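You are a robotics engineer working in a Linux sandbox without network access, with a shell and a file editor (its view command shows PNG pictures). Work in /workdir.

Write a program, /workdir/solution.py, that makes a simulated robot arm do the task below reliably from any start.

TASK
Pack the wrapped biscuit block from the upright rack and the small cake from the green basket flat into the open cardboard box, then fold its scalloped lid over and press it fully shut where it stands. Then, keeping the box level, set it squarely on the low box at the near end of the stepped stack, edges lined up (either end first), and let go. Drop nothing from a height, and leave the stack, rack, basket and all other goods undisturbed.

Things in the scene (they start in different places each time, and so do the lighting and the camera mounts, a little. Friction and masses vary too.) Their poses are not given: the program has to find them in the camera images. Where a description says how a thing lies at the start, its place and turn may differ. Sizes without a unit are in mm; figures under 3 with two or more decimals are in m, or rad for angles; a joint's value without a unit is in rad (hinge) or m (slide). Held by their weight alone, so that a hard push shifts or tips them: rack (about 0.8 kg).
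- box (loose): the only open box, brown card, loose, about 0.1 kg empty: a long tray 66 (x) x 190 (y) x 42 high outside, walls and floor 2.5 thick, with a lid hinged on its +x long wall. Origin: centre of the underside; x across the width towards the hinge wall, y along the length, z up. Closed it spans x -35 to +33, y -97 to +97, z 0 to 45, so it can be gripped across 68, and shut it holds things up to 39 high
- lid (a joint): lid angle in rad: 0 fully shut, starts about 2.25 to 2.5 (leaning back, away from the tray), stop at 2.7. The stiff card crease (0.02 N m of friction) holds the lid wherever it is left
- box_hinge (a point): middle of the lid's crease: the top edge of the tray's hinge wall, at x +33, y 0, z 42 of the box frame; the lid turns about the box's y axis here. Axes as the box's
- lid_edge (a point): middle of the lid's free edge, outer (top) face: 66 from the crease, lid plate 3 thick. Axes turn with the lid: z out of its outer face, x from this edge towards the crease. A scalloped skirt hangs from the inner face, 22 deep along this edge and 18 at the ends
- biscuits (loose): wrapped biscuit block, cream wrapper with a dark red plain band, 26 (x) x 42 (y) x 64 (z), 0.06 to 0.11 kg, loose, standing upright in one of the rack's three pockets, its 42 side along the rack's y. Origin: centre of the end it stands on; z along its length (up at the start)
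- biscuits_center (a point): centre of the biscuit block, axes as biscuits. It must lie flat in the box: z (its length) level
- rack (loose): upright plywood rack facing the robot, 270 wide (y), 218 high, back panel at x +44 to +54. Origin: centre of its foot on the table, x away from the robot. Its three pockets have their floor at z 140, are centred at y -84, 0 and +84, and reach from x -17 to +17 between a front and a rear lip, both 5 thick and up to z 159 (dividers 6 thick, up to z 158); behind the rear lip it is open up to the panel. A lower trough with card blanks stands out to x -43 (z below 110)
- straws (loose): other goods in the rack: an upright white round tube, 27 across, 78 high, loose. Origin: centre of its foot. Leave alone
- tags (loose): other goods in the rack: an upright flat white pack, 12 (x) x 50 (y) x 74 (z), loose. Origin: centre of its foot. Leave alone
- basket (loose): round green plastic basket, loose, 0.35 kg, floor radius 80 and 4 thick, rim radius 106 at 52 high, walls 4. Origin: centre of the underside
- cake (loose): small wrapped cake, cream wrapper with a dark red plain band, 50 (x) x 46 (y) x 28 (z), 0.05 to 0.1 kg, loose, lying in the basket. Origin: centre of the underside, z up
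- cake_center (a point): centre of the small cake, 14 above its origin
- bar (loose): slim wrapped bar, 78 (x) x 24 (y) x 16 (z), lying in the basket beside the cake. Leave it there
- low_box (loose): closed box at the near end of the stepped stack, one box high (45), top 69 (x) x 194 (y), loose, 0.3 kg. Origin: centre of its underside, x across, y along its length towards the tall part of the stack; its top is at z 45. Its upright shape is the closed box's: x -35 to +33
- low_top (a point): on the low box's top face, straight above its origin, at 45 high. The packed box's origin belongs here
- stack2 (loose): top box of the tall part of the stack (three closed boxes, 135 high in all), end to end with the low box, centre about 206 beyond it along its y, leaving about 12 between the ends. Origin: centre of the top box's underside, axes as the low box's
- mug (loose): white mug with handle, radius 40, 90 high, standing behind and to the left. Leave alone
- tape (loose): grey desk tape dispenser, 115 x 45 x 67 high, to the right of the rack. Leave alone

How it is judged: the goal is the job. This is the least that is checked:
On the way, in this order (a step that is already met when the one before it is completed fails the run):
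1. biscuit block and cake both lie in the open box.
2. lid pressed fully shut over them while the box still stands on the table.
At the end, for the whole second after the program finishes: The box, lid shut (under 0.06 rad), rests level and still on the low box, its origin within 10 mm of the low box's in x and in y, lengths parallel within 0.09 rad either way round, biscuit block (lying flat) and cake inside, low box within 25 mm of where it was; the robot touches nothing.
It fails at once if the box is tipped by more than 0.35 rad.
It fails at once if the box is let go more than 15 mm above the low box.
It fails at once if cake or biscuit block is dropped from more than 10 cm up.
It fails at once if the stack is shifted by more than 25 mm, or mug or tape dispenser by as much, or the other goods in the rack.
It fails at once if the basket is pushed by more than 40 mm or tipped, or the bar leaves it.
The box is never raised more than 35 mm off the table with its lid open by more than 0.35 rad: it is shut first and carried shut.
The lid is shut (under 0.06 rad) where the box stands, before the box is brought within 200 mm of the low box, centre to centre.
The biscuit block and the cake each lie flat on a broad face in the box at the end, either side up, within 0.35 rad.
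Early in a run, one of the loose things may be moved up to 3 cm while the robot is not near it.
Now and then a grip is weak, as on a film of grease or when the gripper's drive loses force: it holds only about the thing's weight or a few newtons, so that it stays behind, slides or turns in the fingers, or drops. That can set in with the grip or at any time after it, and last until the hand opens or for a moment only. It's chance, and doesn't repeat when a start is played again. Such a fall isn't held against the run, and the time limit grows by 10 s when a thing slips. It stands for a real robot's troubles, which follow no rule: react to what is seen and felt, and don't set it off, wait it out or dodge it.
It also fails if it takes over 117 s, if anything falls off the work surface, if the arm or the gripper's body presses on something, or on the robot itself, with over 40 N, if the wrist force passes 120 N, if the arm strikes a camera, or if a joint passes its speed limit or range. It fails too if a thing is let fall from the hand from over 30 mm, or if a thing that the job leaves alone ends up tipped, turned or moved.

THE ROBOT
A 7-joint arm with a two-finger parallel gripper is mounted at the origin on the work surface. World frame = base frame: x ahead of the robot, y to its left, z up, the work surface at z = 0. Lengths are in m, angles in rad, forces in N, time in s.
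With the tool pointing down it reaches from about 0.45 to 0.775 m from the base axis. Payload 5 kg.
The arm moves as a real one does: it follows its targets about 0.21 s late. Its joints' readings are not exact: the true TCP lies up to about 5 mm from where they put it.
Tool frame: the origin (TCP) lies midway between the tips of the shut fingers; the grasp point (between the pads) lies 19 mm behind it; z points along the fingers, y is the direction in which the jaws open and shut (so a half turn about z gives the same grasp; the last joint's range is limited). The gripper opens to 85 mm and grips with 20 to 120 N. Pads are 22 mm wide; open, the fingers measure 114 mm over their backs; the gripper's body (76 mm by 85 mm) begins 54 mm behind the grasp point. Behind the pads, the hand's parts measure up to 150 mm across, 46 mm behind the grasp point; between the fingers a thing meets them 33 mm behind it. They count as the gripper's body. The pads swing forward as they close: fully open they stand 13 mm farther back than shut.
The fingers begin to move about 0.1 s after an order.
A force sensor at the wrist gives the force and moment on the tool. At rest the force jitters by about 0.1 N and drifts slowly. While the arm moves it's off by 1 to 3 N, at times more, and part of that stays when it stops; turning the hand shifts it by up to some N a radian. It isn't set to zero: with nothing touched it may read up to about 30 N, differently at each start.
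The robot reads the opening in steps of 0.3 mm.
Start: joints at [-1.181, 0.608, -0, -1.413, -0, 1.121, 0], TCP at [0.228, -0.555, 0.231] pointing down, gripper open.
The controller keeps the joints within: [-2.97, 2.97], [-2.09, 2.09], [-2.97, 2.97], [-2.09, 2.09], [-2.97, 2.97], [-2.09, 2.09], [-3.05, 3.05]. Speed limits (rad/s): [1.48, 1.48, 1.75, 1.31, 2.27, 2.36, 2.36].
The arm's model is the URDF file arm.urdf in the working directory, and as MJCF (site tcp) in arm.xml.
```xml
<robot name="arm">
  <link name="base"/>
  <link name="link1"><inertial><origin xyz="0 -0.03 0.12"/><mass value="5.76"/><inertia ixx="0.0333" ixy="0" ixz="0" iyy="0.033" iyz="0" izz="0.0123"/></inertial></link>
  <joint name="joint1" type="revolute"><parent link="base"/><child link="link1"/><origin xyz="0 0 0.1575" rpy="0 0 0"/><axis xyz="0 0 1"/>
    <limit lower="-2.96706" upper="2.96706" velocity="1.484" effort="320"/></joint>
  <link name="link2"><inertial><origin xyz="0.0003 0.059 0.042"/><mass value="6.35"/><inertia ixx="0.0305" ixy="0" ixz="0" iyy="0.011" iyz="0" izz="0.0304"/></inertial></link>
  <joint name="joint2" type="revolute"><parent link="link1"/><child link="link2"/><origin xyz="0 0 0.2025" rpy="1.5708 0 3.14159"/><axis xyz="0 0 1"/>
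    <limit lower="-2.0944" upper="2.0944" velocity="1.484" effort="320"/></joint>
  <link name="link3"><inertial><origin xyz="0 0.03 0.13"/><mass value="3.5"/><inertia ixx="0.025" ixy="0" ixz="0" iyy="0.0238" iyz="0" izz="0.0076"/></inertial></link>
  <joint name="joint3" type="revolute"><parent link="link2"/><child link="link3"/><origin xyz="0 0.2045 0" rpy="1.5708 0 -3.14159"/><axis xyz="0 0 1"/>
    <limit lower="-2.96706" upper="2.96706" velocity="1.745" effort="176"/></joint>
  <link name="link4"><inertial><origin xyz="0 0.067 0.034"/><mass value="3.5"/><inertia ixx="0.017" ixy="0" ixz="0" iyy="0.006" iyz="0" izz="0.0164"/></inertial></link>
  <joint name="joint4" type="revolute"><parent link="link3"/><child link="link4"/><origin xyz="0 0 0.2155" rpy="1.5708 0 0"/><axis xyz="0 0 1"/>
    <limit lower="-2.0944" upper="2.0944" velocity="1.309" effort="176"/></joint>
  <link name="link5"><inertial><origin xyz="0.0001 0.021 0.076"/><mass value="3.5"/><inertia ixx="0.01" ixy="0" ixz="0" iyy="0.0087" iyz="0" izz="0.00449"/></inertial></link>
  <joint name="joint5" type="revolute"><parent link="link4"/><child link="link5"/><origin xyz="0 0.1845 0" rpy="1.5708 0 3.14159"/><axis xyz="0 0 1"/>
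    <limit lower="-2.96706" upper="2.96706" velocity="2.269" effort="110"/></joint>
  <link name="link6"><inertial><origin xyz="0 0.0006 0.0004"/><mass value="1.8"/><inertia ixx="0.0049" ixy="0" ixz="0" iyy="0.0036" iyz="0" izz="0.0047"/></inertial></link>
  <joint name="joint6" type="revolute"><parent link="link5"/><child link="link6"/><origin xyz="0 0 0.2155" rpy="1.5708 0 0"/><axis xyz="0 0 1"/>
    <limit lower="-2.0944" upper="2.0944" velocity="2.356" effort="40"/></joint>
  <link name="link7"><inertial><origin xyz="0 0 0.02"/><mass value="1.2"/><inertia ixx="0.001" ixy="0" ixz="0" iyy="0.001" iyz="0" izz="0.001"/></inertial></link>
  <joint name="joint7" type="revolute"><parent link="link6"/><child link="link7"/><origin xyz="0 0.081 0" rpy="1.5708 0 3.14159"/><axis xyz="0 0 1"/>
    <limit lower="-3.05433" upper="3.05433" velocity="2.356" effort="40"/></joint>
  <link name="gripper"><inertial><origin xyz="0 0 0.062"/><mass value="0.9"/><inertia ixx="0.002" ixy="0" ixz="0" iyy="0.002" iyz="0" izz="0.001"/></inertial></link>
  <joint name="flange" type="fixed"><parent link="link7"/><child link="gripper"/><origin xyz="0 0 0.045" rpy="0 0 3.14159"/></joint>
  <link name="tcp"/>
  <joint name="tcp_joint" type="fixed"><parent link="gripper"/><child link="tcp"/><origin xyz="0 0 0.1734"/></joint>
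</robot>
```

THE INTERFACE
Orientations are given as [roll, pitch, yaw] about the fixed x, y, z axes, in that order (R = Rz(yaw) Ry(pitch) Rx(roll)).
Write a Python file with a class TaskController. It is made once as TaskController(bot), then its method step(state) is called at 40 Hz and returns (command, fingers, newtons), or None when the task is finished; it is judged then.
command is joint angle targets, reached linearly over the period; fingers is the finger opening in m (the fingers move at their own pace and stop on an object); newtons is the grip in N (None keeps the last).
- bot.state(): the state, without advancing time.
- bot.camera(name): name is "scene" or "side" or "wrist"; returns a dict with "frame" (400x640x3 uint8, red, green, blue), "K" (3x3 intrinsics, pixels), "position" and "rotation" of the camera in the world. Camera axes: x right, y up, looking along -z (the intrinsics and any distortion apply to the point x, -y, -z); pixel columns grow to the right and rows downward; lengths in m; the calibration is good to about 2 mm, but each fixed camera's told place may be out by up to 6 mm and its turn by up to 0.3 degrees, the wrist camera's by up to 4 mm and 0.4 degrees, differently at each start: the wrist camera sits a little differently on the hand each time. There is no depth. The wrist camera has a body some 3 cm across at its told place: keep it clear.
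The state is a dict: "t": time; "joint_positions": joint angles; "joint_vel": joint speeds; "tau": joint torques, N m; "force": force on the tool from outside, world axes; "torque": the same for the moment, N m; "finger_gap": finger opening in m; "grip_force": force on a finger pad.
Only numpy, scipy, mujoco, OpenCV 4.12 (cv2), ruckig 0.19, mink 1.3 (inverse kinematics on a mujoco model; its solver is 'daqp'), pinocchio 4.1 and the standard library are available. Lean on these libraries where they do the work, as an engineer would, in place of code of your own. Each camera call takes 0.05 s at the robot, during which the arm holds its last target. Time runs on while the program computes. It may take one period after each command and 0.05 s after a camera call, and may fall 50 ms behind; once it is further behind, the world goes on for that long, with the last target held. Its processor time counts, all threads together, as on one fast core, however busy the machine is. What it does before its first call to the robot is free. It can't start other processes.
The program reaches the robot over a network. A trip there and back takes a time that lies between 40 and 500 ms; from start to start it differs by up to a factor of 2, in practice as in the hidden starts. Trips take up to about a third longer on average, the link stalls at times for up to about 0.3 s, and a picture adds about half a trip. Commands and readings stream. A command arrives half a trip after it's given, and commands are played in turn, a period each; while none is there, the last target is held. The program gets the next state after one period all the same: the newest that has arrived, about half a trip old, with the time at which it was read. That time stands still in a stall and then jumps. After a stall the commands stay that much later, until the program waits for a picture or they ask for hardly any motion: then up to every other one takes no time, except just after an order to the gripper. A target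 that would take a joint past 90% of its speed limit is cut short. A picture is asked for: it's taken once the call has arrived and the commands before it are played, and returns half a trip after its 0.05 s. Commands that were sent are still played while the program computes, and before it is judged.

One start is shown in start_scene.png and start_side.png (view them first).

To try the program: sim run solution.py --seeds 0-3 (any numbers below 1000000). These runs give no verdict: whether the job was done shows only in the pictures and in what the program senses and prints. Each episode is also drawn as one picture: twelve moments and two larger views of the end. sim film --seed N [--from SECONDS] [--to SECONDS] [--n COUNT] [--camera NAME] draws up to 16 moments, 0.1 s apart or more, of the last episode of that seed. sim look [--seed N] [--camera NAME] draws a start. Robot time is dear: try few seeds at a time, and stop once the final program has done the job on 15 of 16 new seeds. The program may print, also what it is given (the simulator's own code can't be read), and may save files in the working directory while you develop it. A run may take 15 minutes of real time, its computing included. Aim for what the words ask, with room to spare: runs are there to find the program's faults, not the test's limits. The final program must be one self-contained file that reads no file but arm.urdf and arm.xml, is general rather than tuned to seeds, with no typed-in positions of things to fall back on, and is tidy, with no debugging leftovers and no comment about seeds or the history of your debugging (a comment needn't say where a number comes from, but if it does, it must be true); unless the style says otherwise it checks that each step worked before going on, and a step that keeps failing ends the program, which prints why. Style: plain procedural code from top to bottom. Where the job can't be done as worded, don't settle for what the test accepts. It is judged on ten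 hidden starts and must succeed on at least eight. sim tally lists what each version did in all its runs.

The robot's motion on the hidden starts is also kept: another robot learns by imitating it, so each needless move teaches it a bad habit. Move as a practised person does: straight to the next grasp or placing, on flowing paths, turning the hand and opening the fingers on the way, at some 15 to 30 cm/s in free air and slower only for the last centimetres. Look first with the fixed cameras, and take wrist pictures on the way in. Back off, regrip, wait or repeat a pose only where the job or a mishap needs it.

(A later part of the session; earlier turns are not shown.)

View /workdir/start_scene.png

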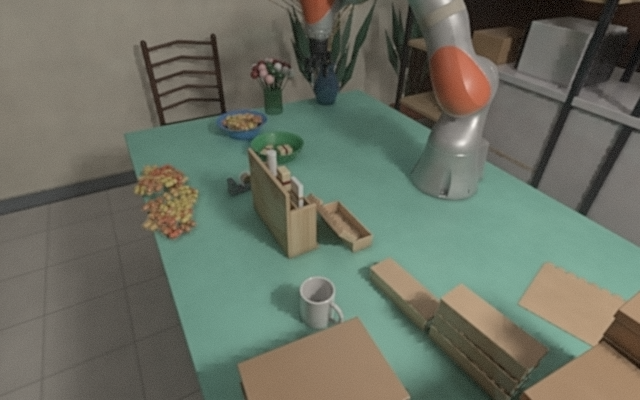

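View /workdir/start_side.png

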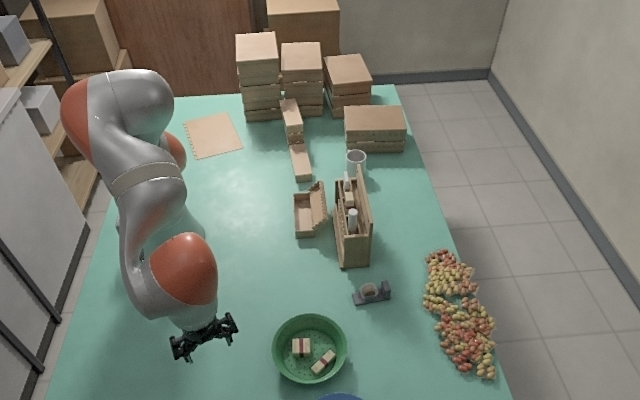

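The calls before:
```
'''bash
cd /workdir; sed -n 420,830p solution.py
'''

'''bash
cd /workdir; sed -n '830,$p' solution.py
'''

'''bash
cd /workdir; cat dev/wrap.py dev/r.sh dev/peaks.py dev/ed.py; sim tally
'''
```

```text
    for rest, yaw in itertools.product(rests, yaws):
        batch = np.tile(frame(z=floor + np.abs(rest[2, :3]) @ good.half, yaw=yaw) @ rest, (len(centres), 1, 1))
        batch[:, :2, 3] = centres
        batches.append(batch)
    return np.concatenate(batches)


def around(point, reach, step):
    return point[:2] + grid(span(reach, step), span(reach, step))


def wrapper_masks(view, backdrop):
    """Where the picture shows red band, cream wrapper and either; backdrop is the hue of the card or wood around."""
    band = ramp(view.hue, 32, 12) * ramp(view.colour, .1, .18)
    cream = ramp(view.hue, backdrop + 2, backdrop + 9) * ramp(view.hue, 135, 120) * ramp(view.colour, .05, .1)
    masks = band, cream, cv2.morphologyEx(np.maximum(band, cream), cv2.MORPH_CLOSE, np.ones((5, 5)))
    hidden = silhouette(view, view.blockers)
    for mask in masks:
        mask[hidden] = .3
    return masks


def likeness(view, masks, good, frames):
    """How well each frame explains the picture: cream faces, the red band, and an end to both at the outline."""
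    band, cream, either = masks
    turns, centres = frames[:, :3, :3].transpose(0, 2, 1), frames[:, None, :3, 3]
    pixels = project(view, good.points @ turns + centres)
    facing = ((good.normals @ turns) * (view.T[:3, 3] - centres)).sum(2).clip(0) * np.where(good.on_band, 3, 1)
    faces = (np.where(good.on_band, sample(band, pixels), sample(cream, pixels)) * facing).sum(1) / facing.sum(1)
    inner, outer = (sample(either, project(view, (good.edges[:, 0] + s * 4 * MM * good.edges[:, 2]) @ turns + centres))
                    for s in (-1, 1))
    return faces + 1.5 * (inner - outer).mean(1)


def nudged_frames(T, axes, steps):
    """T shifted along and turned about the axes by a step either way or none, in all combinations."""
    shifts = grid(*[(0, -step, step) for step in steps])
    turns = Rotation.from_rotvec(shifts[:, :2:-1] @ axes[:3, :3].T).as_matrix()
    frames = np.tile(T, (len(shifts), 1, 1))
    frames[:, :3, :3] = turns @ T[:3, :3]
    frames[:, :3, 3] += shifts[:, :3] @ axes[:3, :3].T
    return frames


def spot(view, good, frames, spread, backdrop=44., axes=EYE, keep=3, climbs=()):
    """Refine the keep likeliest frames of a good; returns the best one and its merit.

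    spread is taken along the axes. Coarse candidates are first improved by colour, in steps of the sizes in climbs.
    """
    masks, results = wrapper_masks(view, backdrop), []
    filled = sample(cv2.blur(masks[2], (7, 7)), project(view, frames[:, None, :3, 3]))[:, 0]
    frames = frames[filled >= .7 * filled.max()]
    score = np.concatenate([likeness(view, masks, good, frames[i:i + 4000]) for i in range(0, len(frames), 4000)])
    for _ in range(keep):
        seed = start = frames[score.argmax()]
        for size in climbs:
            near = nudged_frames(start, axes, size * np.minimum(spread[:6], [.004, .004, .004, .13, .13, .13]))
            start = near[likeness(view, masks, good, near).argmax()]
        base = axes.copy()
        base[:3, 3] = start[:3, 3]
        turn = np.linalg.inv(base) @ start
        model = shape([(turn, good.half - ROUNDING)], 3.5 * MM, marks=[(turn, np.r_[good.band, good.half[1:] - ROUNDING])])
        pose, support = fit([view], model, pose_of(), spread, (5, 3, 2, 2), base)
        results.append((base @ frame(*pose[:6]) @ turn, support))
        alike = np.abs(np.einsum("nij,ij->nj", frames[:, :3, :3], seed[:3, :3])).min(1) > .94
        score[alike & (np.linalg.norm(frames[:, :3, 3] - seed[:3, 3], axis=1) < 11 * MM)] = -np.inf
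    merit = likeness(view, masks, good, np.array([T for T, _ in results])) + [support for _, support in results]
    return results[merit.argmax()][0], float(merit.max())


def hue_of(view, model, pose):
    return float(np.median(view.hue[silhouette(view, posed(model, pose)[1]) & ~silhouette(view, view.blockers)]))


# ---------------------------------------------------------------- the arm

def make_rig(bot):
    model = mujoco.MjModel.from_xml_path("arm.xml")
    elbow_up = mink.PostureTask(model, cost=[0, 0, .05, 0, 0, 0, 0])
    elbow_up.set_target(np.zeros(7))
    return Record(bot=bot, arm=mink.Configuration(model), reading=mink.Configuration(model),
                  tasks=[mink.FrameTask("tcp", "site", 1., .2, lm_damping=1e-3), elbow_up],
                  limits=[mink.ConfigurationLimit(model, min_distance_from_limits=.015)],
                  state=None, pose=None, gap=OPEN, held_width=0., calm=None, lost_at=None,
                  shift=np.zeros(3), mount=EYE)


def measured_hand(rig):
    rig.reading.update(rig.state["joint_positions"])
    return rig.reading.get_transform_frame_to_world("tcp", "site").as_matrix()


def reachable(pose):
    """Whether the elbow can span the distance from shoulder to wrist, and the last joint make the turn."""
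    wrist = apply(hand_frame(pose), [0, 0, -.2994])
    return .421 < np.linalg.norm(wrist - [0, 0, .36]) < .81 and abs(pose[3] - np.arctan2(wrist[1], wrist[0])) < 2.8


def eased(pose):
    """The pose with as little of its tilt and lean given up as brings it within reach."""
    options = [pose * [1, 1, 1, 1, share, share] for share in np.linspace(1, 0, 9)]
    return next((option for option in options if reachable(option)), pose)


def command(rig):
    return rig.arm.q.copy(), rig.gap, GRIP


def hold(rig, seconds):
    for _ in range(round(seconds / PERIOD)):
        yield command(rig)


def steer(rig, pose):
    """One period's step to a pose, or several where a joint would be too fast."""
    before = rig.arm.q.copy()
    rig.tasks[0].set_target(mink.SE3.from_matrix(hand_frame(pose)))
    for _ in range(2):
        rig.arm.integrate_inplace(mink.solve_ik(rig.arm, rig.tasks, 1., "daqp", 1e-6, limits=rig.limits), 1.)
    rig.pose = pose
    count = max(1, int(np.ceil((np.abs(rig.arm.q - before) / JOINT_SPEED / PERIOD).max())))
    for q in np.linspace(before, rig.arm.q, count + 1)[1:]:
        yield q, rig.gap, GRIP


def leg(pose, speed=FAST, blend=0., gap=None):
    """A straight piece of a move. blend rounds the corner at its end; the fingers go to gap as it starts."""
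    return Record(pose=pose, speed=speed, blend=blend, gap=gap)


def timed_path(start, legs):
    """The poses, one per period, along the legs with their corners rounded, and the leg that each lies on."""
    poses, owners = [start], [0]
    for i, piece in enumerate(legs):
        if not piece.blend:
            poses.append(piece.pose)
            owners.append(i)
            continue
        ends = [piece.pose + (other - piece.pose) * min(most, piece.blend / (np.linalg.norm((other - piece.pose)[:3]) + 1e-9))
                for other, most in ((poses[-1], 1.), (legs[i + 1].pose, .7))]
        for s in np.linspace(0, 1, 9):
            poses.append((1 - s) ** 2 * ends[0] + 2 * s * (1 - s) * piece.pose + s ** 2 * ends[1])
            owners.append(i + (s > .5))
    poses, owners = np.array(poses), np.array(owners)
    steps, speeds = np.diff(poses, axis=0), np.array([piece.speed for piece in legs])[owners[1:]]
    times = np.r_[0, np.cumsum(np.maximum(np.linalg.norm(steps[:, :3], axis=1) / speeds,
                                          np.linalg.norm(steps[:, 3:], axis=1) / TURN_SPEED) + 1e-6)]
    ticks = np.linspace(0, times[-1], int(np.ceil(times[-1] / PERIOD)) + 1)[1:]
    return np.stack([np.interp(ticks, times, column) for column in poses.T], 1), owners[np.searchsorted(times, ticks)]


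def lost_grip(rig):
    return rig.held_width > 0 and rig.state["finger_gap"] < rig.gap + .5 * MM and rig.state["grip_force"] < 1


def check_grip(rig):
    if lost_grip(rig):
        rig.held_width, rig.lost_at = 0., measured_hand(rig)[:3, 3]
        raise Mishap("it slipped from the fingers")


def move(rig, *legs):
    """Flow along the legs. A bump, or losing the held thing, stops the arm and raises a Mishap."""
    path, owners = timed_path(rig.pose, legs)
    window = np.hanning(15)[1:-1] / 7
    recent, trail = [rig.pose] * len(window), [rig.pose]

    def advance(pose):
        recent[:] = *recent[1:], pose
        trail.append(window @ recent)
        yield from steer(rig, trail[-1] + LEAD / PERIOD * (trail[-1] - trail[-2]))

    try:
        for i in np.minimum(np.arange(len(path) + len(window)), len(path) - 1):
            check_grip(rig)
            if len(trail) > 25 and np.linalg.norm(rig.state["force"] - rig.calm) > BUMP:
                raise Mishap("the hand bumped into something")
            if legs[owners[i]].gap is not None:
                rig.gap = legs[owners[i]].gap
            yield from advance(path[i])
    except Mishap:
        # The arm lags behind its targets, so on the way down only turning back at once spares what lies below.
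        if rig.held_width or trail[-1][2] < trail[max(-20, -len(trail))][2] - 3 * MM:
            back = trail[max(-22, -len(trail))]
            for pose in np.linspace(trail[-1], back, 14):
                yield from steer(rig, pose)
        else:
            for _ in window:
                yield from advance(recent[-1])
        raise


def grasp(rig, width):
    """Close the fingers and check that they stop on something of this width."""
    yield from hold(rig, .15)
    opening, rig.gap, gaps = rig.gap, 0., []
    for _ in range(80):
        yield command(rig)
        gaps.append((rig.state["t"], rig.state["finger_gap"]))
        now, gap = gaps[-1]
        still = gap < gaps[0][1] - 2 * MM and any(t < now - .07 and g - gap < .5 * MM for t, g in gaps)
        if still or gap < width / 2:
            break
    if abs(gap - width) > 6 * MM:
        rig.gap = opening
        yield from hold(rig, .5)
        raise Mishap(f"the fingers stopped at {gap / MM:.0f} mm, not at {width / MM:.0f}")
    # A target just inside the thing keeps the fingers from shutting over it, should it fall.
    rig.held_width, rig.gap = gap, gap - SQUEEZE


def release(rig, gap):
    """Let the arm come to rest, open the fingers to gap and check that they have let go."""
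    yield from hold(rig, .15)
    width, rig.held_width, rig.gap = rig.held_width, 0., gap
    yield from hold(rig, .3)
    for _ in range(80):
        if rig.state["finger_gap"] > width + 1.5 * MM:
            return
        yield command(rig)
    raise GiveUp("the fingers don't open")


def retried(what, attempt):
    """Run attempt(again) until it ends without a Mishap."""
    for count in range(TRIES):
        try:
            return (yield from attempt(count > 0))
        except Mishap as mishap:
            print(f"While {what}: {mishap}.")
    raise GiveUp(f"{what} failed {TRIES} times")


def wrist_view(rig):
    """A wrist picture. They are taken in free air, so this is also when the force sensor's zero is renewed."""
    view = make_view(rig.bot.camera("wrist"), rig.shift)
    rig.state = rig.bot.state()
    rig.calm = rig.state["force"]
    check_grip(rig)
    view.hand = view.T @ np.linalg.inv(rig.mount)
    view.blockers = moved(view.hand, hand_solids(rig.held_width or rig.gap))
    return view


# ---------------------------------------------------------------- first look

def calibrate_wrist(rig):
    """Find where the wrist camera sits from where it sees the open fingertips."""
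    view, hand = make_view(rig.bot.camera("wrist")), measured_hand(rig)
    offset, support = fit([view], pad_outline(), pose_of(), pose_of(.01, .01, .01), (16, 12, 8, 4, 2, 2), hand)
    if support > .5:
        rig.shift = -view.T[:3, :3].T @ hand[:3, :3] @ offset[:3]
    else:
        print("The fingertips are unclear in the wrist picture: using the camera's told place.")
    rig.mount = np.linalg.inv(hand) @ view.T @ frame(*rig.shift)


def find_roughly(views, name, model, pose, places):
    """Find a card or wooden thing in the fixed views, and hide it from later searches."""
    pose, support = fit(views, model, search(views, model, pose, places), pose_of(.01, .01, 0, .1), (4, 3, 2), outline=True)
    if support < .1:
        raise Mishap(f"the {name} is not to be seen")
    for view in views:
        view.blockers += posed(model, pose)[1]
    return pose


def survey(rig):
    """Rough poses of everything from the side and scene cameras."""
    views = [make_view(rig.bot.camera(name)) for name in ("side", "scene")]
    places = grid(TABLE_X, TABLE_Y, span(.84, .14))
    world = Record(where={}, side=views[0])
    world.mug = search(views[1:], MUG, pose_of(), grid(TABLE_X, TABLE_Y[TABLE_Y > 0], [0]), paint=white)
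    world.rack = find_roughly(views, "rack", RACK, pose_of(), places)
    world.stack = find_roughly(views, "stack", STACK, pose_of(), places)
    world.box = find_roughly(views, "box", OPEN_BOX, pose_of(lid=2.37), places)
    world.basket = find_basket(views[0], grid(TABLE_X, TABLE_Y))
    world.pocket = find_pocket(views, world.rack)
    look_in_basket(views[0], world)
    return world


def look_in_basket(view, world):
    """Find the cake and the bar; returns the merit of the cake's fit."""
    for good in BAR, CAKE:
        frames = resting(good, around(world.basket, 60 * MM, 6 * MM), HALF_TURN, BASKET_FLOOR)
        world.where[good.name], merit = spot(view, good, frames, pose_of(.01, .01, .001, .2), keep=2)
    return merit


# ---------------------------------------------------------------- packing

def rack_and_mug(world):
    return moved(frame(*world.rack[:6]), RACK_ROOM + RACK_GOODS) + moved(frame(*world.mug[:2]), MUG_ROOM)


def other_goods(world, good):
    return [other for other in (CAKE, BISCUITS, BAR) if other is not good and other.name in world.where]


def obstacles(world, good):
    """The solids that the fingers must miss when they take a good."""
    return [*moved(frame(*world.rack[:6]), RACK_ROOM), *moved(frame(*world.basket), BASKET_WALL),
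            *posed(OPEN_BOX, world.box)[1], *posed(STACK, world.stack)[1],
            *((world.where[other.name], other.half) for other in other_goods(world, good))]


def travel_height(world, start, end, low):
    """low, unless the straight way at that height would come close to the rack or the stack."""
    line = np.c_[np.linspace(start[:2], end[:2], 12), np.full(12, .12)]
    solids = moved(frame(*world.rack[:6]), RACK_ROOM) + posed(STACK, world.stack)[1]
    return low if clearance(line, solids) > .065 else .28


def travel(rig, world, pose, gap=None):
    """Up, across and down to a pose."""
    height = max(pose[2], travel_height(world, rig.pose, pose, .14))
    yield from move(rig, leg(eased(np.r_[rig.pose[:2], max(height, rig.pose[2]), rig.pose[3:]]), blend=.04),
                    leg(eased(np.r_[pose[:2], height, pose[3:]]), blend=.04, gap=gap), leg(pose))


def in_box(world, good):
    return np.linalg.inv(frame(*world.box[:6])) @ world.where[good.name]


def lies_packed(world, good):
    """Whether a good lies flat on the box's floor."""
    if good.name not in world.where:
        return False
    T = in_box(world, good)
    return abs(T[2, 2]) > .96 and T[2, 3] < 24 * MM and abs(T[0, 3]) < 15 * MM and abs(T[1, 3]) < 75 * MM


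def free_stretch(world, good):
    """The longer stretch (from y, to y) of the box's floor that a packed good leaves free."""
    ys = corners(in_box(world, good), good.half)[:, 1]
    return (-92.5 * MM, ys.min()) if ys.mean() > 0 else (ys.max(), 92.5 * MM)


def slot(world, good, across=False):
    """The y in the box at which a good is to lie. The places that the two goods get balance the box."""
    other = CAKE if good is BISCUITS else BISCUITS
    if not lies_packed(world, other):
        return 39 * MM if good is CAKE else -33 * MM
    middle = np.mean(free_stretch(world, other))
    # The tilted block overhangs towards -y; fingers along the box need more room by the wall than by the other good.
    return middle + (8 * MM if across else -5 * MM * np.sign(middle))


def incline(T, jaw_axis, yaw):
    """How steeply the broad face of a good rises towards the heading yaw, within a quarter turn either way."""
    along = T[:3, 1 - jaw_axis]
    return wrap(np.arctan2(along[2], along[:2] @ [np.cos(yaw), np.sin(yaw)]), np.pi)


def plan_grasp(world, good, preferred_yaw):
    """The best way to take a good as it lies, with the jaws along one of its two broad axes.

    A good that lies flat goes into the box flat, with the jaws along the box; a slight tilt keeps the camera
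    off the rack. The block on end can only be held with the jaws across the box, where the fingers don't fit
    beside it. So they stay above the rim: the block is turned well past its tipping point on the way, set down
    on its lower edge, and settles flat as it is let go.
    """
    T, options = world.where[good.name], []
    top = np.abs(T[2, :3]).argmax()
    deep = (9 if good is BISCUITS and top == 2 else 14) * MM
    for jaw_axis, turn, share in itertools.product((0, 1), (-1, 0, 1), (1, .5, 0)):
        jaws = T[:3, jaw_axis]
        yaw = np.arctan2(jaws[0], -jaws[1]) + turn * np.pi
        slope = incline(T, jaw_axis, yaw)
        across = good is BISCUITS and jaw_axis == 1 and abs(slope) > .6
        tilt = .62 * (slope % np.pi - TIPPING) if across else slope + .15
        pose = eased(hand_pose(T[:3, 3], yaw, share * np.clip(tilt, -.5, .5)))
        if abs(jaws[2]) > .72 or not reachable(pose):
            continue
        if abs(slope) < .1:
            pose[4] = min(pose[4], eased(hand_pose(on(world.box, 0, slot(world, good), .015), world.box[3], tilt))[4])
        cost = abs(yaw - preferred_yaw) + 8 * abs(jaws[2]) + 1 - share + 6 * (good is BISCUITS and jaw_axis and not across)
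        for spare, depth, extra in (20 * MM, deep, 0), (10 * MM, deep, 2), (20 * MM, 8 * MM, 3), (10 * MM, 8 * MM, 4):
            width = 2 * good.half[jaw_axis]
            shift = np.sign(T[2, top]) * T[:3, top] * (good.half[top] - depth) + pad_setback(width) * hand_frame(pose)[:3, 2]
            options.append(Record(cost=cost + extra, pose=pose + [*shift, 0, 0, 0], width=width,
                                  gap=min(width + spare, OPEN), jaw_axis=jaw_axis, across=across))

    solids, best = obstacles(world, good), Record(cost=np.inf)
    for option in sorted(options, key=lambda option: option.cost):
        if option.cost >= best.cost:
            break
        probes = np.vstack([hand_probes(gap) for gap in np.linspace(option.width, option.gap, 3)])
        room = clearance(apply(hand_frame(option.pose), probes), solids)
        option.cost += 1500 * max(0, 3 * MM - room)
        if room > 0 and option.cost < best.cost:
            best = option
    if best.cost == np.inf:
        raise Mishap("the fingers can't get at it")
    return best


def held_slope(grip, tilt):
    return incline(hand_frame(hand_pose((0, 0, 0), 0, tilt)) @ grip.in_hand, grip.jaw_axis, 0)


def touching(good, grip, pose):
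    """The hand pose, turned as pose is, at which the held good touches down so as to come to lie on pose's point."""
    T, slope = hand_frame(pose) @ grip.in_hand, held_slope(grip, pose[4])
    points, centre = corners(T, good.half), T[:3, 3]
    if abs(slope) > .3:
        edge = points[np.argsort(points[:, 2])[:2]].mean(0)
        centre = edge + np.sign(slope) * good.half[1 - grip.jaw_axis] * np.array([np.cos(pose[3]), np.sin(pose[3]), 0])
    return pose + [*(pose[:3] - [*centre[:2], points[:, 2].min()]), 0, 0, 0]
```

```text


def plan_into_box(world, good, grip):
    """The hand pose that sets the held good down in its slot, and whether it will then come to lie flat."""
    wanted, tilts = (TIPPING, (-.55, .45)) if grip.across else (0, (-.12, .3))
    point = on(world.box, -3 * MM * grip.across, slot(world, good, grip.across), BOX_FLOOR + SET_DOWN)
    pose = hand_pose(point, world.box[3] + np.pi / 2 * grip.across, np.clip(wrap(wanted - held_slope(grip, 0), np.pi), *tilts))
    pose[4] = eased(raised(pose, .02))[4]
    pose = touching(good, grip, pose)
    fits = abs(held_slope(grip, pose[4]) - wanted) < .18
    if grip.across:
        lowest = world.box[2] + 43.5 * MM + 11 * MM * abs(np.sin(pose[4]))
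        fits, pose[2] = fits and pose[2] > lowest - 6 * MM, max(pose[2], lowest)
    return pose, fits and (grip.across or grip.width > 44 * MM)


def plan_onto_table(world, good, grip):
    """The hand pose that lays the held good flat on a bare spot of the table near the box."""
    solids, options = obstacles(world, good) + rack_and_mug(world), []
    tilt = np.clip(-held_slope(grip, 0), -.7, .7)
    for x, y in around(world.box, .24, .04):
        patch = grid(x + span(.06, .02), y + span(.06, .02), [0])
        bare = (sample(world.side.hue, project(world.side, patch)[None]) > 150).mean()
        if np.hypot(x, y) < .45 or bare < .95 or clearance(patch + [0, 0, .02], solids) < 0:
            continue
        for yaw in world.box[3] + np.array([0, -np.pi / 2, np.pi / 2]):
            pose = touching(good, grip, hand_pose((x, y, world.box[2] + SET_DOWN), yaw, tilt))
            if reachable(pose) and clearance(apply(hand_frame(pose), hand_probes(OPEN)), solids) > .02:
                options.append(Record(cost=np.linalg.norm(pose[:2] - world.box[:2]), pose=pose))
    if not options:
        raise GiveUp(f"there is no room to lay the {good.name} down")
    return min(options, key=lambda option: option.cost).pose


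def look_at_box(view, world, within):
    """Find the open box exactly. The lid's angle shows well from the front, and only poorly from the end."""
    frontal = abs(view.hand[:2, 0] @ frame(yaw=world.box[3])[:2, 0]) > .7
    spread = pose_of(.02, .02, .001, .1, lid=.15 if frontal else .02)
    pose, support = refind(view, OPEN_BOX, world.box, spread, within)
    if support < .35:
        raise Mishap("the box is unclear in the wrist picture")
    for good in CAKE, BISCUITS:
        if lies_packed(world, good):
            world.where[good.name] = frame(*pose[:6]) @ in_box(world, good)
    world.box = pose


def look_in_hand(view, good, expected):
    """Where the good sits in the tool frame: as expected, unless it has clearly slid or turned between the pads."""
    spread, pivot = pose_of(.004, .001, .004, .01, .1, .01), frame(z=-8 * MM)
    T, merit = spot(view, good, (view.hand @ expected)[None], spread, axes=view.hand, keep=1)
    frames = np.array([view.hand @ frame(x, 0, z) @ pivot @ frame(pitch=a) @ np.linalg.inv(pivot) @ expected
                       for x, z, a in grid(span(8 * MM, 4 * MM), np.arange(-6, 13, 3) * MM, span(1.2, .15))])
    slipped, slipped_merit = spot(view, good, frames, spread, axes=view.hand, keep=2)
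    if merit < RECOGNISED + .7 and slipped_merit > merit + .25:
        T, merit = slipped, slipped_merit
    seen = np.linalg.inv(view.hand) @ T
    shifted = np.abs(corners(seen, good.half) - corners(expected, good.half)).max() > 3 * MM
    return seen if shifted and merit > RECOGNISED else expected


def find_cake(rig, world):
    """Go over the cake in the basket and find it exactly."""
    preferred = (rig.pose[3] + world.box[3]) / 2
    yield from move(rig, leg(eased(raised(plan_grasp(world, CAKE, preferred).pose, .1))))
    view = wrist_view(rig)
    world.basket = find_basket(view, around(world.basket, .05, .01))
    if look_in_basket(view, world) < RECOGNISED:
        raise Mishap("it is unclear in the wrist picture")


def look_in_rack(view, world):
    """Find the biscuit block upright in its pocket; returns its frame and the merit of the fit."""
    view.scenery = moved(frame(*world.rack[:6]), RACK_ROOM[:1])
    centres = apply(frame(*world.rack[:6]), grid(span(4 * MM, 2 * MM), world.pocket + span(20 * MM, 2 * MM), [0]))
    frames = resting(BISCUITS, centres[:, :2], world.rack[3] + span(.12, .06), world.rack[2] + POCKET_FLOOR, [ON_END])
    # The wood is only some 8 degrees of hue from the wrapper, so the line is drawn from the hue of the block's top.
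    top = np.median(sample(view.hue, project(view, np.c_[centres[:, :2], np.full(len(centres), 204 * MM)])[None]))
    return spot(view, BISCUITS, frames, pose_of(.003, .005, .001, .05), top - 9)


def over_rack(world):
    return eased(hand_pose(on(world.rack, -.06, world.pocket, .27), world.rack[3], .44))


def find_biscuits(rig, world):
    """Go from the box to over the rack and find the biscuit block exactly."""
    world.where[BISCUITS.name] = frame(*on(world.rack, 0, world.pocket, POCKET_FLOOR + BISCUITS.half[0])) @ ON_END
    yield from move(rig, leg(raised(rig.pose, .04), MEDIUM),
                    leg(eased(np.r_[rig.pose[:2], .25, rig.pose[3:]]), blend=.12, gap=62 * MM), leg(over_rack(world)))
    view = wrist_view(rig)
    rack, support = refind(view, RACK, world.rack, pose_of(.02, .02, .002, .1))
    if support < .25:
        raise Mishap("the rack is unclear in the wrist picture")
    world.rack, world.pocket = rack, find_pocket([view], rack)
    world.where[BISCUITS.name], merit = look_in_rack(view, world)
    if merit < RECOGNISED - .3:
        raise Mishap("it is unclear in the wrist picture")


def look_anywhere(view, world, good, place):
    """Find a good near a place however it has fallen: on the table, in or on the box, or on the rack."""
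    view.scenery = posed(OPEN_BOX, world.box)[1]
    for other in other_goods(world, good):
        T, merit = spot(view, other, world.where[other.name][None], pose_of(.005, .005, .002, .1), keep=1, climbs=(1, 1))
        if merit > RECOGNISED + .8:
            world.where[other.name] = T
            view.blockers.append((T, other.half + MM))
    centres, results = around(place, .16, 8 * MM), [(None, 0)]
    floor_points = np.c_[centres, np.zeros(len(centres))]
    x, y, _ = apply(np.linalg.inv(frame(*world.rack[:6])), floor_points).T
    on_rack = (np.abs(x - .005) < .04) & (np.abs(y) < .135)
    x, y, _ = apply(np.linalg.inv(frame(*world.box[:6])), floor_points).T
    propped = (np.abs(x - .02) < .08) & (np.abs(y) < .12) | (np.linalg.norm(centres - world.basket, axis=1) < .12)
    tall = posed(RACK, world.rack)[1] + posed(STACK, world.stack)[1]
    in_the_open = ~covered(view, floor_points + [0, 0, .025], tall)
    filled = cv2.blur(wrapper_masks(view, 47)[2] * ramp(view.features[..., 0], 3.5, 5.3), (21, 21))
    for floor, there, rests in ((.003, in_the_open, LEVEL), (.003, in_the_open, LEANING),
                                (.025, in_the_open & propped, LEVEL + LEANING), (.15, on_rack, LEVEL + LEANING)):
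        score = sample(filled, project(view, floor_points + [0, 0, floor + .025])[None])[0] * there
        likely = centres[np.argsort(-score)[:min(160, (score > .3).sum())]]
        if len(likely):
            # Lying level is likelier than leaning, which can be made to fit almost any outline.
            level = rests is LEVEL
            spread = pose_of(.01, .01, .0005, .2, .003, .003) if level else pose_of(.01, .01, .005, .2, .2, .2)
            T, merit = spot(view, good, resting(good, likely, HALF_TURN, floor, rests), spread, 45, climbs=(1, 1, .5))
            results.append((T, merit + .35 * level))
    if good is BISCUITS and on_rack.any():
        T, merit = look_in_rack(view, world)
        results.append((T, merit + .5))
    return max(results, key=lambda result: result[1])


def find_again(rig, world, good):
    """Look for a good where it was last seen or lost; failing that, from higher up with the hand turned."""
    if rig.lost_at is not None:
        world.where[good.name], rig.lost_at = frame(*rig.lost_at), None
    place = world.where[good.name][:3, 3]
    for height, yaw in (.15, rig.pose[3]), (.25, rig.pose[3] - np.copysign(np.pi / 2, rig.pose[3])):
        over = place[:2] - .02 * np.array([np.cos(yaw), np.sin(yaw)])
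        over *= np.clip(np.linalg.norm(over), .43, .72) / np.linalg.norm(over)
        yield from travel(rig, world, hand_pose([*over, max(height, travel_height(world, over, over, 0))], yaw), OPEN)
        view = wrist_view(rig)
        if in_sight(view, on(world.box, 0, 0, 0)[None])[0]:
            look_at_box(view, world, 30 * MM)
        T, merit = look_anywhere(view, world, good, place)
        if merit > RECOGNISED + .5:
            world.where[good.name] = T
            return
    raise Mishap("it is not to be seen")


def take(rig, world, good):
    """Take a good from where it was just seen; returns the grip."""
    grip = plan_grasp(world, good, rig.pose[3])
    approach = grip.pose - np.r_[22 * MM * hand_frame(grip.pose)[:3, 2], 0, 0, 0]
    over = eased(np.r_[approach[:2], max(approach[2] + .02, rig.pose[2] - .04), approach[3:]])
    yield from move(rig, leg(over, blend=.03, gap=grip.gap), leg(approach, MEDIUM), leg(grip.pose, SLOW))
    yield from grasp(rig, grip.width)
    grip.in_hand = np.linalg.inv(hand_frame(grip.pose)) @ world.where[good.name]
    # Closing has centred the good and squared it with the pads.
    jaws = grip.in_hand[:3, grip.jaw_axis]
    squaring = Rotation.align_vectors([[0, np.sign(jaws[1]), 0]], [jaws])[0]
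    grip.in_hand[:3, :3], grip.in_hand[1, 3] = squaring.as_matrix() @ grip.in_hand[:3, :3], 0
    return grip


def lay_in_box(rig, world, good, grip):
    """Carry the held good over the box, look at both, lower it to the floor and let go."""
    above = plan_into_box(world, good, grip)[0]
    above = eased(np.r_[above[:2], .165 if grip.across else .14, above[3:]])
    if abs(rig.pose[2] - POCKET_FLOOR - .05) < .03:
        out = raised(rig.pose, .035)
        clear = out + (above - out) * [0, 0, 0, .5, .7, 0]
        clear[:2] -= .1 * np.array([np.cos(world.rack[3]), np.sin(world.rack[3])])
        way = [leg(raised(rig.pose, .022), .1), leg(out, MEDIUM, .012), leg(eased(clear), blend=.05)]
    else:
        height = travel_height(world, rig.pose, above, above[2])
        way = [leg(raised(rig.pose, .02), MEDIUM), leg(np.r_[rig.pose[:2], height, rig.pose[3:]], blend=.07)]
        way += [leg(np.r_[above[:2], height, above[3:]], blend=.04)] if height > above[2] else []
    yield from move(rig, *way, leg(above))

    view = wrist_view(rig)
    grip.in_hand = look_in_hand(view, good, grip.in_hand)
    view.blockers.append((view.hand @ grip.in_hand, good.half + MM))
    look_at_box(view, world, 40 * MM)
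    down, fits = plan_into_box(world, good, grip)
    if fits:
        yield from move(rig, leg(raised(down, .075), blend=.02), leg(raised(down, .02), MEDIUM), leg(down, SLOW))
    else:
        down = plan_onto_table(world, good, grip)
        yield from travel(rig, world, raised(down, .02))
        yield from move(rig, leg(down, SLOW))
    yield from release(rig, grip.width + 8 * MM)
    if not fits:
        world.where[good.name] = hand_frame(down) @ grip.in_hand
        raise Mishap("it sat askew in the fingers and was laid on the table to be taken afresh")
    turn = np.pi / 2 * (grip.across or grip.jaw_axis == 0)
    world.where[good.name] = frame(*world.box[:6]) @ frame(0, slot(world, good, grip.across), BOX_FLOOR + good.half[2], turn)


def well_packed(world, good):
    """Whether a good lies flat in the box with the other one there too, or with room left for it."""
    other = CAKE if good is BISCUITS else BISCUITS
    needed = (98 if other is BISCUITS else 86) * MM
    return lies_packed(world, good) and (lies_packed(world, other) or np.ptp(free_stretch(world, good)) > needed)


def pack(rig, world, good, find):
    """Find a good, take it and lay it in the box. After a mishap, go on from wherever the good then is."""
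    grip = None

    def attempt(again):
        nonlocal grip
        if not rig.held_width:
            yield from find_again(rig, world, good) if again or not find else find(rig, world)
            if well_packed(world, good):
                return
            grip = yield from take(rig, world, good)
        yield from lay_in_box(rig, world, good, grip)

    yield from retried(f"packing the {good.name}", attempt)


def check_packing(rig, world):
    """Rise over the box, turned for the lid, and return a good that doesn't lie flat in it, if there is one."""
    yield from move(rig, leg(np.r_[rig.pose[:2], max(rig.pose[2], .11), rig.pose[3:]], blend=.03),
                    leg(hand_pose(on(world.box, .01, -.01, .125), world.box[3] + np.pi / 2), gap=OPEN))
    view = wrist_view(rig)
    look_at_box(view, world, 20 * MM)
    view.scenery = posed(OPEN_BOX, world.box)[1]
    for good in CAKE, BISCUITS:
        centres = apply(frame(*world.box[:6]), grid(span(8 * MM, 4 * MM), in_box(world, good)[1, 3] + span(24 * MM, 4 * MM), [0]))
        frames = resting(good, centres[:, :2], world.box[3] + HALF_TURN, world.box[2] + BOX_FLOOR, LEVEL)
        world.where[good.name], merit = spot(view, good, frames, pose_of(.01, .01, .003, .2, .1, .1),
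                                             hue_of(view, OPEN_BOX, world.box) + 2)
        if merit < RECOGNISED + .5 or not lies_packed(world, good):
            return good
    return None


# ---------------------------------------------------------------- the lid

def finger_at(box, x, y, z, lean):
    """The open hand's pose, jaws across the box, with the inner edge of its far fingertip at a point of the box."""
    pose = hand_pose(on(box, x, y, z), box[3] + np.pi / 2, 0, lean)
    pose[:3] -= hand_frame(pose)[:3, :3] @ [0, OPEN / 2, -pad_setback(OPEN)]
    return pose


def behind_lid(box, angle, y, depth, standoff, lean):
    """The pose in which the far pad faces the lid's free edge, its tip reaching depth past that edge."""
    x, _, z = apply(lid_frame(angle), [-68 * MM, 0, 3 * MM])
    return finger_at(box, x + depth * np.sin(lean) + standoff * np.cos(lean), y,
                     z - depth * np.cos(lean) + standoff * np.sin(lean), -lean)


def plan_hook(world):
    """Where along the lid and how leant the finger gets behind it: in the middle and upright, where there is room."""
    solids, options = rack_and_mug(world) + moved(frame(*world.box[:6]), TRAY + [cuboid(-31, 31, -70, 70, 0, 27)]), []
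    for y, lean in itertools.product(span(80 * MM, 20 * MM), (0, .1, .2, .3, .4)):
        pose = behind_lid(world.box, world.box[6], y, 12 * MM, 3 * MM, lean)
        room = min(clearance(apply(hand_frame(raised(pose, h)), hand_probes(OPEN)), solids) for h in (0, .02, .04))
        options.append((500 * max(0, 6 * MM - room) + 15 * abs(y) + 3 * lean + 100 * (not reachable(pose)), y, lean))
    return min(options)[1:]


def fold_lid(rig, world):
    """Fold the lid over in one stroke of the far finger, which follows its arc; returns the pose of the press."""
    box, start, y, legs = world.box, world.box[6], 0., []
    if start > 1.5:
        y, lean = plan_hook(world)
        yield from move(rig, leg(behind_lid(box, start, y, -.025, 3 * MM, lean), blend=.008, gap=OPEN),
                        leg(behind_lid(box, start, y, 12 * MM, 3 * MM, lean), .08))
        for share in np.linspace(.93, 0, 8):
            legs.append(leg(behind_lid(box, 1.5 + share * (start - 1.5), y, (9 + 3 * share) * MM, 0, share * lean), .09))
    # The hand leans the other way as the lid comes down, which keeps the near finger off the table's things.
    for angle in np.linspace(min(start + .3, 1.35), .14, 9):
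        x, _, z = apply(lid_frame(angle), [-(50 + 6 * angle) * MM, 0, 3 * MM])
        legs.append(leg(finger_at(box, x, y, z, .2 * (1 - angle / 1.5)), .1))
    shut = finger_at(box, -17 * MM, y, BOX_HEIGHT + 2 * MM, .2)
    yield from move(rig, *legs, leg(raised(shut, MM), .04))
    return shut


def press_lid(rig, shut):
    """Creep down until the lid pushes back, and check that it does so at the shut box's height."""
    free = rig.state["force"][2]
    for depth in np.arange(-MM, 3.5 * MM, 1.5 * MM * PERIOD):
        yield from steer(rig, raised(shut, -depth))
        if rig.state["force"][2] - free > 4:
            break
    else:
        raise Mishap("the finger found no lid to press")
    height = measured_hand(rig)[2, 3] - shut[2]
    print("press", height / MM, depth / MM)
    if height > 2 * MM:
        raise Mishap(f"the lid stops {height / MM:.0f} mm short")


def look_at_lid(rig, world):
    """Rise over the box and find it with its lid at whatever angle."""
    yield from travel(rig, world, hand_pose(on(world.box, 0, 0, .14), world.box[3] + np.pi / 2), OPEN)
    view = wrist_view(rig)
    fits = [refind(view, OPEN_BOX, np.r_[world.box[:6], angle], pose_of(.02, .02, .002, .1, lid=.2), 0)
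            for angle in np.arange(0, 2.7, .3)]
    world.box = max(fits, key=lambda found: found[1] + fit([view], OPEN_BOX, found[0], pose_of(lid=.05), (2,))[1])[0]


def shut_lid(rig, world, again):
    """Fold and press the lid, then rise over the box and find it exactly, shut."""
    if again:
        yield from look_at_lid(rig, world)
    yield from press_lid(rig, (yield from fold_lid(rig, world)))
    yield from move(rig, leg(raised(rig.pose, .02), MEDIUM, .015),
                    leg(hand_pose(on(world.box, 0, 0, .06), world.box[3] + np.pi / 2)))
    pose, support = refind(wrist_view(rig), SHUT_BOX, np.r_[world.box[:6], 0], pose_of(.02, .02, .001, .1), 20 * MM)
    if support < .4:
        raise Mishap("the box does not look shut")
    world.box = pose


# ---------------------------------------------------------------- stacking

def hand_for(T, in_hand):
    """The hand pose that puts the held box at the frame T."""
    T = T @ np.linalg.inv(in_hand)
    return hand_pose(T[:3, 3], np.arctan2(T[1, 0], T[0, 0]), np.arcsin(T[2, 0]))


def plan_carry(world, lifted, in_hand):
    """The way to a pose just short of the low box and beside its line, from where the wrist camera sees its corner."""
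    x, y, _ = apply(np.linalg.inv(frame(*world.stack[:6])), lifted[:3])
    straight = x * min(1, .12 / max(-y, MM))
    probes = np.vstack([hand_probes(68 * MM), apply(in_hand, SHUT_BOX.edges[::6, 0])])
    solids, options = [*rack_and_mug(world), posed(STACK, world.stack)[1][1]], []
    for side, bow in itertools.product((np.clip(straight, .055, .09), np.clip(straight, -.09, -.068)), (0, .03, .06, .1)):
        beside = hand_pose([*on(world.stack, side, -.12, 0)[:2], lifted[2]], world.stack[3] + np.pi / 2, lifted[4])
        middle = (lifted + beside) / 2
        middle[:2] *= 1 - bow / np.linalg.norm(middle[:2])
        legs = [leg(middle, blend=.2), leg(beside)]
        path = timed_path(lifted, legs)[0][::-4]
        room = clearance(np.vstack([apply(hand_frame(pose), probes) for pose in path]), solids)
        cost = abs(side - straight) + bow + 20 * max(0, .015 - room) + .3 * sum(not reachable(pose) for pose in path)
        options.append(Record(cost=cost, legs=legs))
    return min(options, key=lambda option: option.cost).legs


def take_box(rig, world):
    """Grip the shut box deep across its middle; returns its frame in the tool frame."""
    in_hand = np.linalg.inv(frame(-MM, 0, 9 * MM - pad_setback(68 * MM), np.pi / 2, 0, np.pi))
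    pose = hand_for(frame(*world.box[:6]), in_hand)
    yield from move(rig, leg(raised(pose, .05), MEDIUM, .005, OPEN), leg(raised(pose, .015), .1), leg(pose, SLOW))
    yield from grasp(rig, 68 * MM)
    return in_hand


def set_on_low_box(rig, world, in_hand):
    """Carry the held box level to the low box, look at both, set it down and let go."""
    here = hand_frame(rig.pose) @ in_hand
    lifted = hand_for(frame(*here[:2, 3], BOX_HEIGHT + .024, np.arctan2(here[1, 0], here[0, 0])), in_hand)
    yield from move(rig, leg(lifted, MEDIUM, .02), *plan_carry(world, lifted, in_hand))

    view = wrist_view(rig)
    for z, roll in (0, 0), (-.015, 0), (-.008, -.2), (-.008, .2):
        slip, support = fit([view], SHUT_BOX, pose_of(z=z, roll=roll), pose_of(.001, .01, .01, .01, .01, .1),
                            (24, 12, 6, 3, 2), view.hand @ in_hand, outline=True)
        if support > .5:
            in_hand = in_hand @ frame(*slip[:6])
            break
    view.blockers += moved(view.hand @ in_hand, [cuboid(-36, 34, -98, 98, 0, 46)])
    stack, support = refind(view, STACK, world.stack, pose_of(.02, .02, .001, .012), 30 * MM)
    end = apply(frame(*stack[:6]), grid(span(30 * MM, 5 * MM), [-97 * MM], [BOX_HEIGHT]))
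    if support > .3:
        world.stack = stack
    if support <= .3 or in_sight(view, end).sum() < 3:
        raise Mishap("the low box is unclear in the wrist picture")

    down = hand_for(frame(*world.stack[:6]) @ frame(z=BOX_HEIGHT + SET_DOWN), in_hand)
    over = raised(down, .024)
    rise = [leg(np.r_[rig.pose[:2], over[2], rig.pose[3], over[4:]], MEDIUM)] if over[2] > rig.pose[2] + 5 * MM else []
    yield from move(rig, *rise, leg(over, MEDIUM, .01), leg(down, .045))
    yield from release(rig, OPEN)
    world.box = world.stack + pose_of(z=BOX_HEIGHT)


def find_shut_box(rig, world):
    """Rise clear of the box and find it: on the low box, on the table, or with one end on the low box."""
    place, rig.lost_at = rig.pose[:3] if rig.lost_at is None else rig.lost_at, None
    yield from move(rig, leg(raised(rig.pose, .035), .1, gap=OPEN), leg(np.r_[place[:2], .14, rig.pose[3], 0, 0]))
    view, found = wrist_view(rig), []
    view.blockers.append(posed(STACK, world.stack)[1][1])
    for z, roll, within in (BOX_HEIGHT, 0, 0), (0, 0, .06), (BOX_HEIGHT, 0, .06), (BOX_HEIGHT / 2, .24, .06):
        guess = pose_of(*place[:2], world.stack[2] + z, rig.pose[3] - np.pi / 2, roll=roll)
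        found.append(refind(view, SHUT_BOX, guess, pose_of(.02, .02, .002 + roll / 20, .1, roll=roll), within))
        if found[0][1] > .75:
            break
    pose, support = max(found, key=lambda result: result[1])
    if support < .3:
        raise Mishap("the box is unclear in the wrist picture")
    world.box = pose


def sits_squarely(world):
    off = apply(np.linalg.inv(frame(*world.stack[:6])), world.box[:3]) - [0, 0, BOX_HEIGHT]
    print("final", off / MM, world.box[3] - world.stack[3])
    return np.abs(off).max() < 6 * MM and abs(world.box[3] - world.stack[3]) < .05


def stack_box(rig, world):
    """Set the shut box on the low box and check it. After a mishap, go on from wherever the box then is."""
    in_hand, seen = None, True

    def attempt(again):
        nonlocal in_hand, seen
        if not rig.held_width:
            if not seen:
                yield from find_shut_box(rig, world)
                if sits_squarely(world):
                    return
            seen = False
            in_hand = yield from take_box(rig, world)
        yield from set_on_low_box(rig, world, in_hand)
        yield from find_shut_box(rig, world)
        seen = True
        if not sits_squarely(world):
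            raise Mishap("it does not sit squarely")

    yield from retried("stacking the box", attempt)


# ---------------------------------------------------------------- the job

def do_job(rig):
    hand = measured_hand(rig)
    rig.arm.update(rig.state["joint_positions"])
    rig.pose, rig.calm = hand_pose(hand[:3, 3], np.arctan2(hand[1, 0], hand[0, 0])), rig.state["force"]
    calibrate_wrist(rig)
    world = survey(rig)

    yield from pack(rig, world, CAKE, find_cake)
    yield from pack(rig, world, BISCUITS, find_biscuits)
    for _ in range(TRIES):
        astray = yield from retried("checking the packing", lambda again: check_packing(rig, world))
        if astray is None:
            break
        print(f"The {astray.name} does not lie flat in the box.")
        yield from pack(rig, world, astray, None)
    else:
        raise GiveUp("the goods won't lie flat in the box")

    yield from retried("shutting the lid", lambda again: shut_lid(rig, world, again))
    yield from stack_box(rig, world)
    print("The packed box stands on the low box.")


class TaskController:
    def __init__(self, bot):
        self.rig = make_rig(bot)
        self.job = do_job(self.rig)

    def step(self, state):
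        self.rig.state = state
        try:
            return next(self.job, None)
        except (GiveUp, Mishap) as reason:
            print(f"Stopped: {reason}.")
            return None
```

```text
"""Development harness: runs solution.py and records pictures, fits and states."""
import os,json,sys,pickle,hashlib,traceback;sys.path.insert(0,'/workdir')
import numpy as np, solution as S
class Bot:
    def __init__(s,b,o): s.b=b;s.o=o
    def state(s): return s.b.state()
    def camera(s,n):
        p=s.b.camera(n);s.o.pics.append(dict(name=n,pic=p,t=s.o.rig.state['t'],fits=[],gap=s.o.rig.held_width or s.o.rig.gap));return p
class TaskController(S.TaskController):
    def __init__(s,bot):
        s.pics=[];s.log=[];super().__init__(Bot(bot,s))
        f0,s0=S.fit,S.spot;s.inspot=False
        def fit(views,model,pose,spread,reaches,base=S.EYE,outline=False,prior=None):
            r=f0(views,model,pose,spread,reaches,base,outline,prior)
            if not s.inspot:
                e,so=S.posed(model,r[0],base);v=views[-1];s.pics[-1]['fits'].append(S.project(v,e[:,0][S.in_sight(v,e[:,0],so)]))
                nm=next((k for k in('RACK','STACK','OPEN_BOX','SHUT_BOX') if getattr(S,k) is model),'pads')
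                if len(views)==1 and nm!="pads": print(f"{s.rig.state['t']:5.1f} {nm} {(r[0][:3]*1e3).round(1)} {r[0][3:].round(3)} {r[1]:.2f}")
            return r
        def spot(view,good,*a,**k):
            s.inspot=True;T,m=s0(view,good,*a,**k);s.inspot=False
            e=S.edges_of([(T,good.half)],.004);s.pics[-1]['fits'].append(S.project(view,e[:,0][S.in_sight(view,e[:,0],[(T,good.half)])]))
            if view.K[0,0]<320 and good is not S.BAR and 'axes' not in k: print(f"{s.rig.state["t"]:5.1f} {good.name} {(T[:3,3]*1e3).round(1)} up {T[2,:3].round(2)} merit {m:.2f}")
            return T,m
        S.fit,S.spot=fit,spot
        h0=S.look_in_hand
        def hand(view,good,exp):
            r=h0(view,good,exp);s.pics[-1]['exp']=(good.name,exp)
            print('   in hand d',((r-exp)[:3,3]*1e3).round(1),'turn',S.Rotation.from_matrix(r[:3,:3]@exp[:3,:3].T).as_rotvec().round(3));return r
        S.look_in_hand=hand
        p0=S.plan_hook
        def hook(w):
            r=p0(w);s.world=w;pose=S.behind_lid(w.box,w.box[6],r[0],.012,.003,r[1]);print('   hook',np.round(r,3),'room',round(1e3*S.clearance(S.apply(S.hand_frame(pose),S.hand_probes(.085)),S.rack_and_mug(w))),'mug',w.mug[:2].round(3));return r
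        S.plan_hook=hook
        np.set_printoptions(suppress=True,linewidth=200)
    def step(s,st):
        try: r=super().step(st)
        except Exception: print(traceback.format_exc()[-900:]);r=None
        if r is not None and os.path.exists('/workdir/dev/inject.json'):
            if not hasattr(s,'inj'): s.inj=json.load(open('/workdir/dev/inject.json')).get(hashlib.md5(s.pics[1]['pic']['position'].tobytes()).hexdigest()[:4],[]);s.n=0;s.was=0;s.k=0
            if s.rig.held_width and not s.was: s.n+=1;s.k=0;s.w=s.rig.held_width
            s.was=s.rig.held_width;s.k+=1
            for n,a,d in s.inj:
                if s.n==n and a<=s.k*.025<a+d and s.rig.held_width:
                    r=(r[0],s.w+.004,r[2])
                    if s.k*.025<a+.025: print('   INJECT',st['t'],(s.rig.pose[:3]*1e3).round())
        s.log.append((st,r,s.rig.pose))
        if r is None:
            k=hashlib.md5(s.pics[1]['pic']['position'].tobytes()).hexdigest()[:4];print('id',k)
            pickle.dump((s.pics,s.log,s.rig.shift,s.rig.mount),open(f'/workdir/data/r_{k}.pkl','wb'))
        return r
sim run ${2:-dev/wrap.py} --seeds $1 > data/last.txt; grep -v drawn data/last.txt | grep -v printed | sed 's/(forces.*limit)//'; python dev/peaks.py $(grep '^    id ' data/last.txt | awk '{print $2}')
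from util import *
import solution as S
np.set_printoptions(suppress=True,linewidth=200);rig=S.make_rig(None)
for k in sys.argv[1:]:
    P,log,*_=pickle.load(open(f'data/r_{k}.pkl','rb'));F=np.array([l[0]['force'] for l in log]);t=np.array([l[0]['t'] for l in log])
    from scipy.ndimage import median_filter
    d=F-median_filter(F,(121,1),mode='nearest');n=np.linalg.norm(d,axis=1);print(k)
    while n.max()>4.5:
        i=n.argmax();rig.state=log[i][0];print('  ',round(t[i],2),d[i].round(1),(S.measured_hand(rig)[:3,3]*1e3).round(1),'gap',round(log[i][0]['finger_gap']*1e3),'N',round(log[i][0]['grip_force']));n[abs(t-t[i])<.5]=0
s=open('/workdir/solution.py').read()
def rep(a,b):
    global s
    assert s.count(a)==1,(s.count(a),a)
    s=s.replace(a,b)
def cut(a,b,new):
    global s
    i=s.index(a);j=s.index(b,i);s=s[:i]+new+s[j:]
def save(): open('/workdir/solution.py','w').write(s)
version 1, dev/grab.py: 2 runs, on seeds 0-1; peak wrist force 0 N, highest fall 0 mm, largest shift of a thing to be left alone 0 mm
version 2, dev/grab.py: 10 runs, on seeds 2-11; peak wrist force 0 N, highest fall 0 mm, largest shift of a thing to be left alone 0 mm
version 3, dev/tour.py: 3 runs, on seeds 0,3,8; peak wrist force 2 N, highest fall 0 mm, largest shift of a thing to be left alone 0 mm
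version 4, dev/wrap.py: 1 runs, on seeds 1; peak wrist force 28 N, highest fall 4 mm, largest shift of a thing to be left alone 0 mm
version 5, dev/wrap.py: 6 runs, on seeds 0,2-3; peak wrist force 50 N, highest fall 21 mm, largest shift of a thing to be left alone 40 mm
version 6, dev/wrap.py: 4 runs, on seeds 0,4,7-8; peak wrist force 60 N, highest fall 0 mm, largest shift of a thing to be left alone 0 mm
version 7, dev/wrap.py: 4 runs, on seeds 4-6,9; peak wrist force 11 N, highest fall 0 mm, largest shift of a thing to be left alone 0 mm
version 8, dev/wrap.py: 10 runs, on seeds 0,2-3,5-6,9; peak wrist force 127 N, highest fall 98 mm, largest shift of a thing to be left alone 41 mm
version 9, dev/short.py: 1 runs, on seeds 2; peak wrist force 6 N, highest fall 71 mm, largest shift of a thing to be left alone 0 mm
The program as it stands hasn't run.
```

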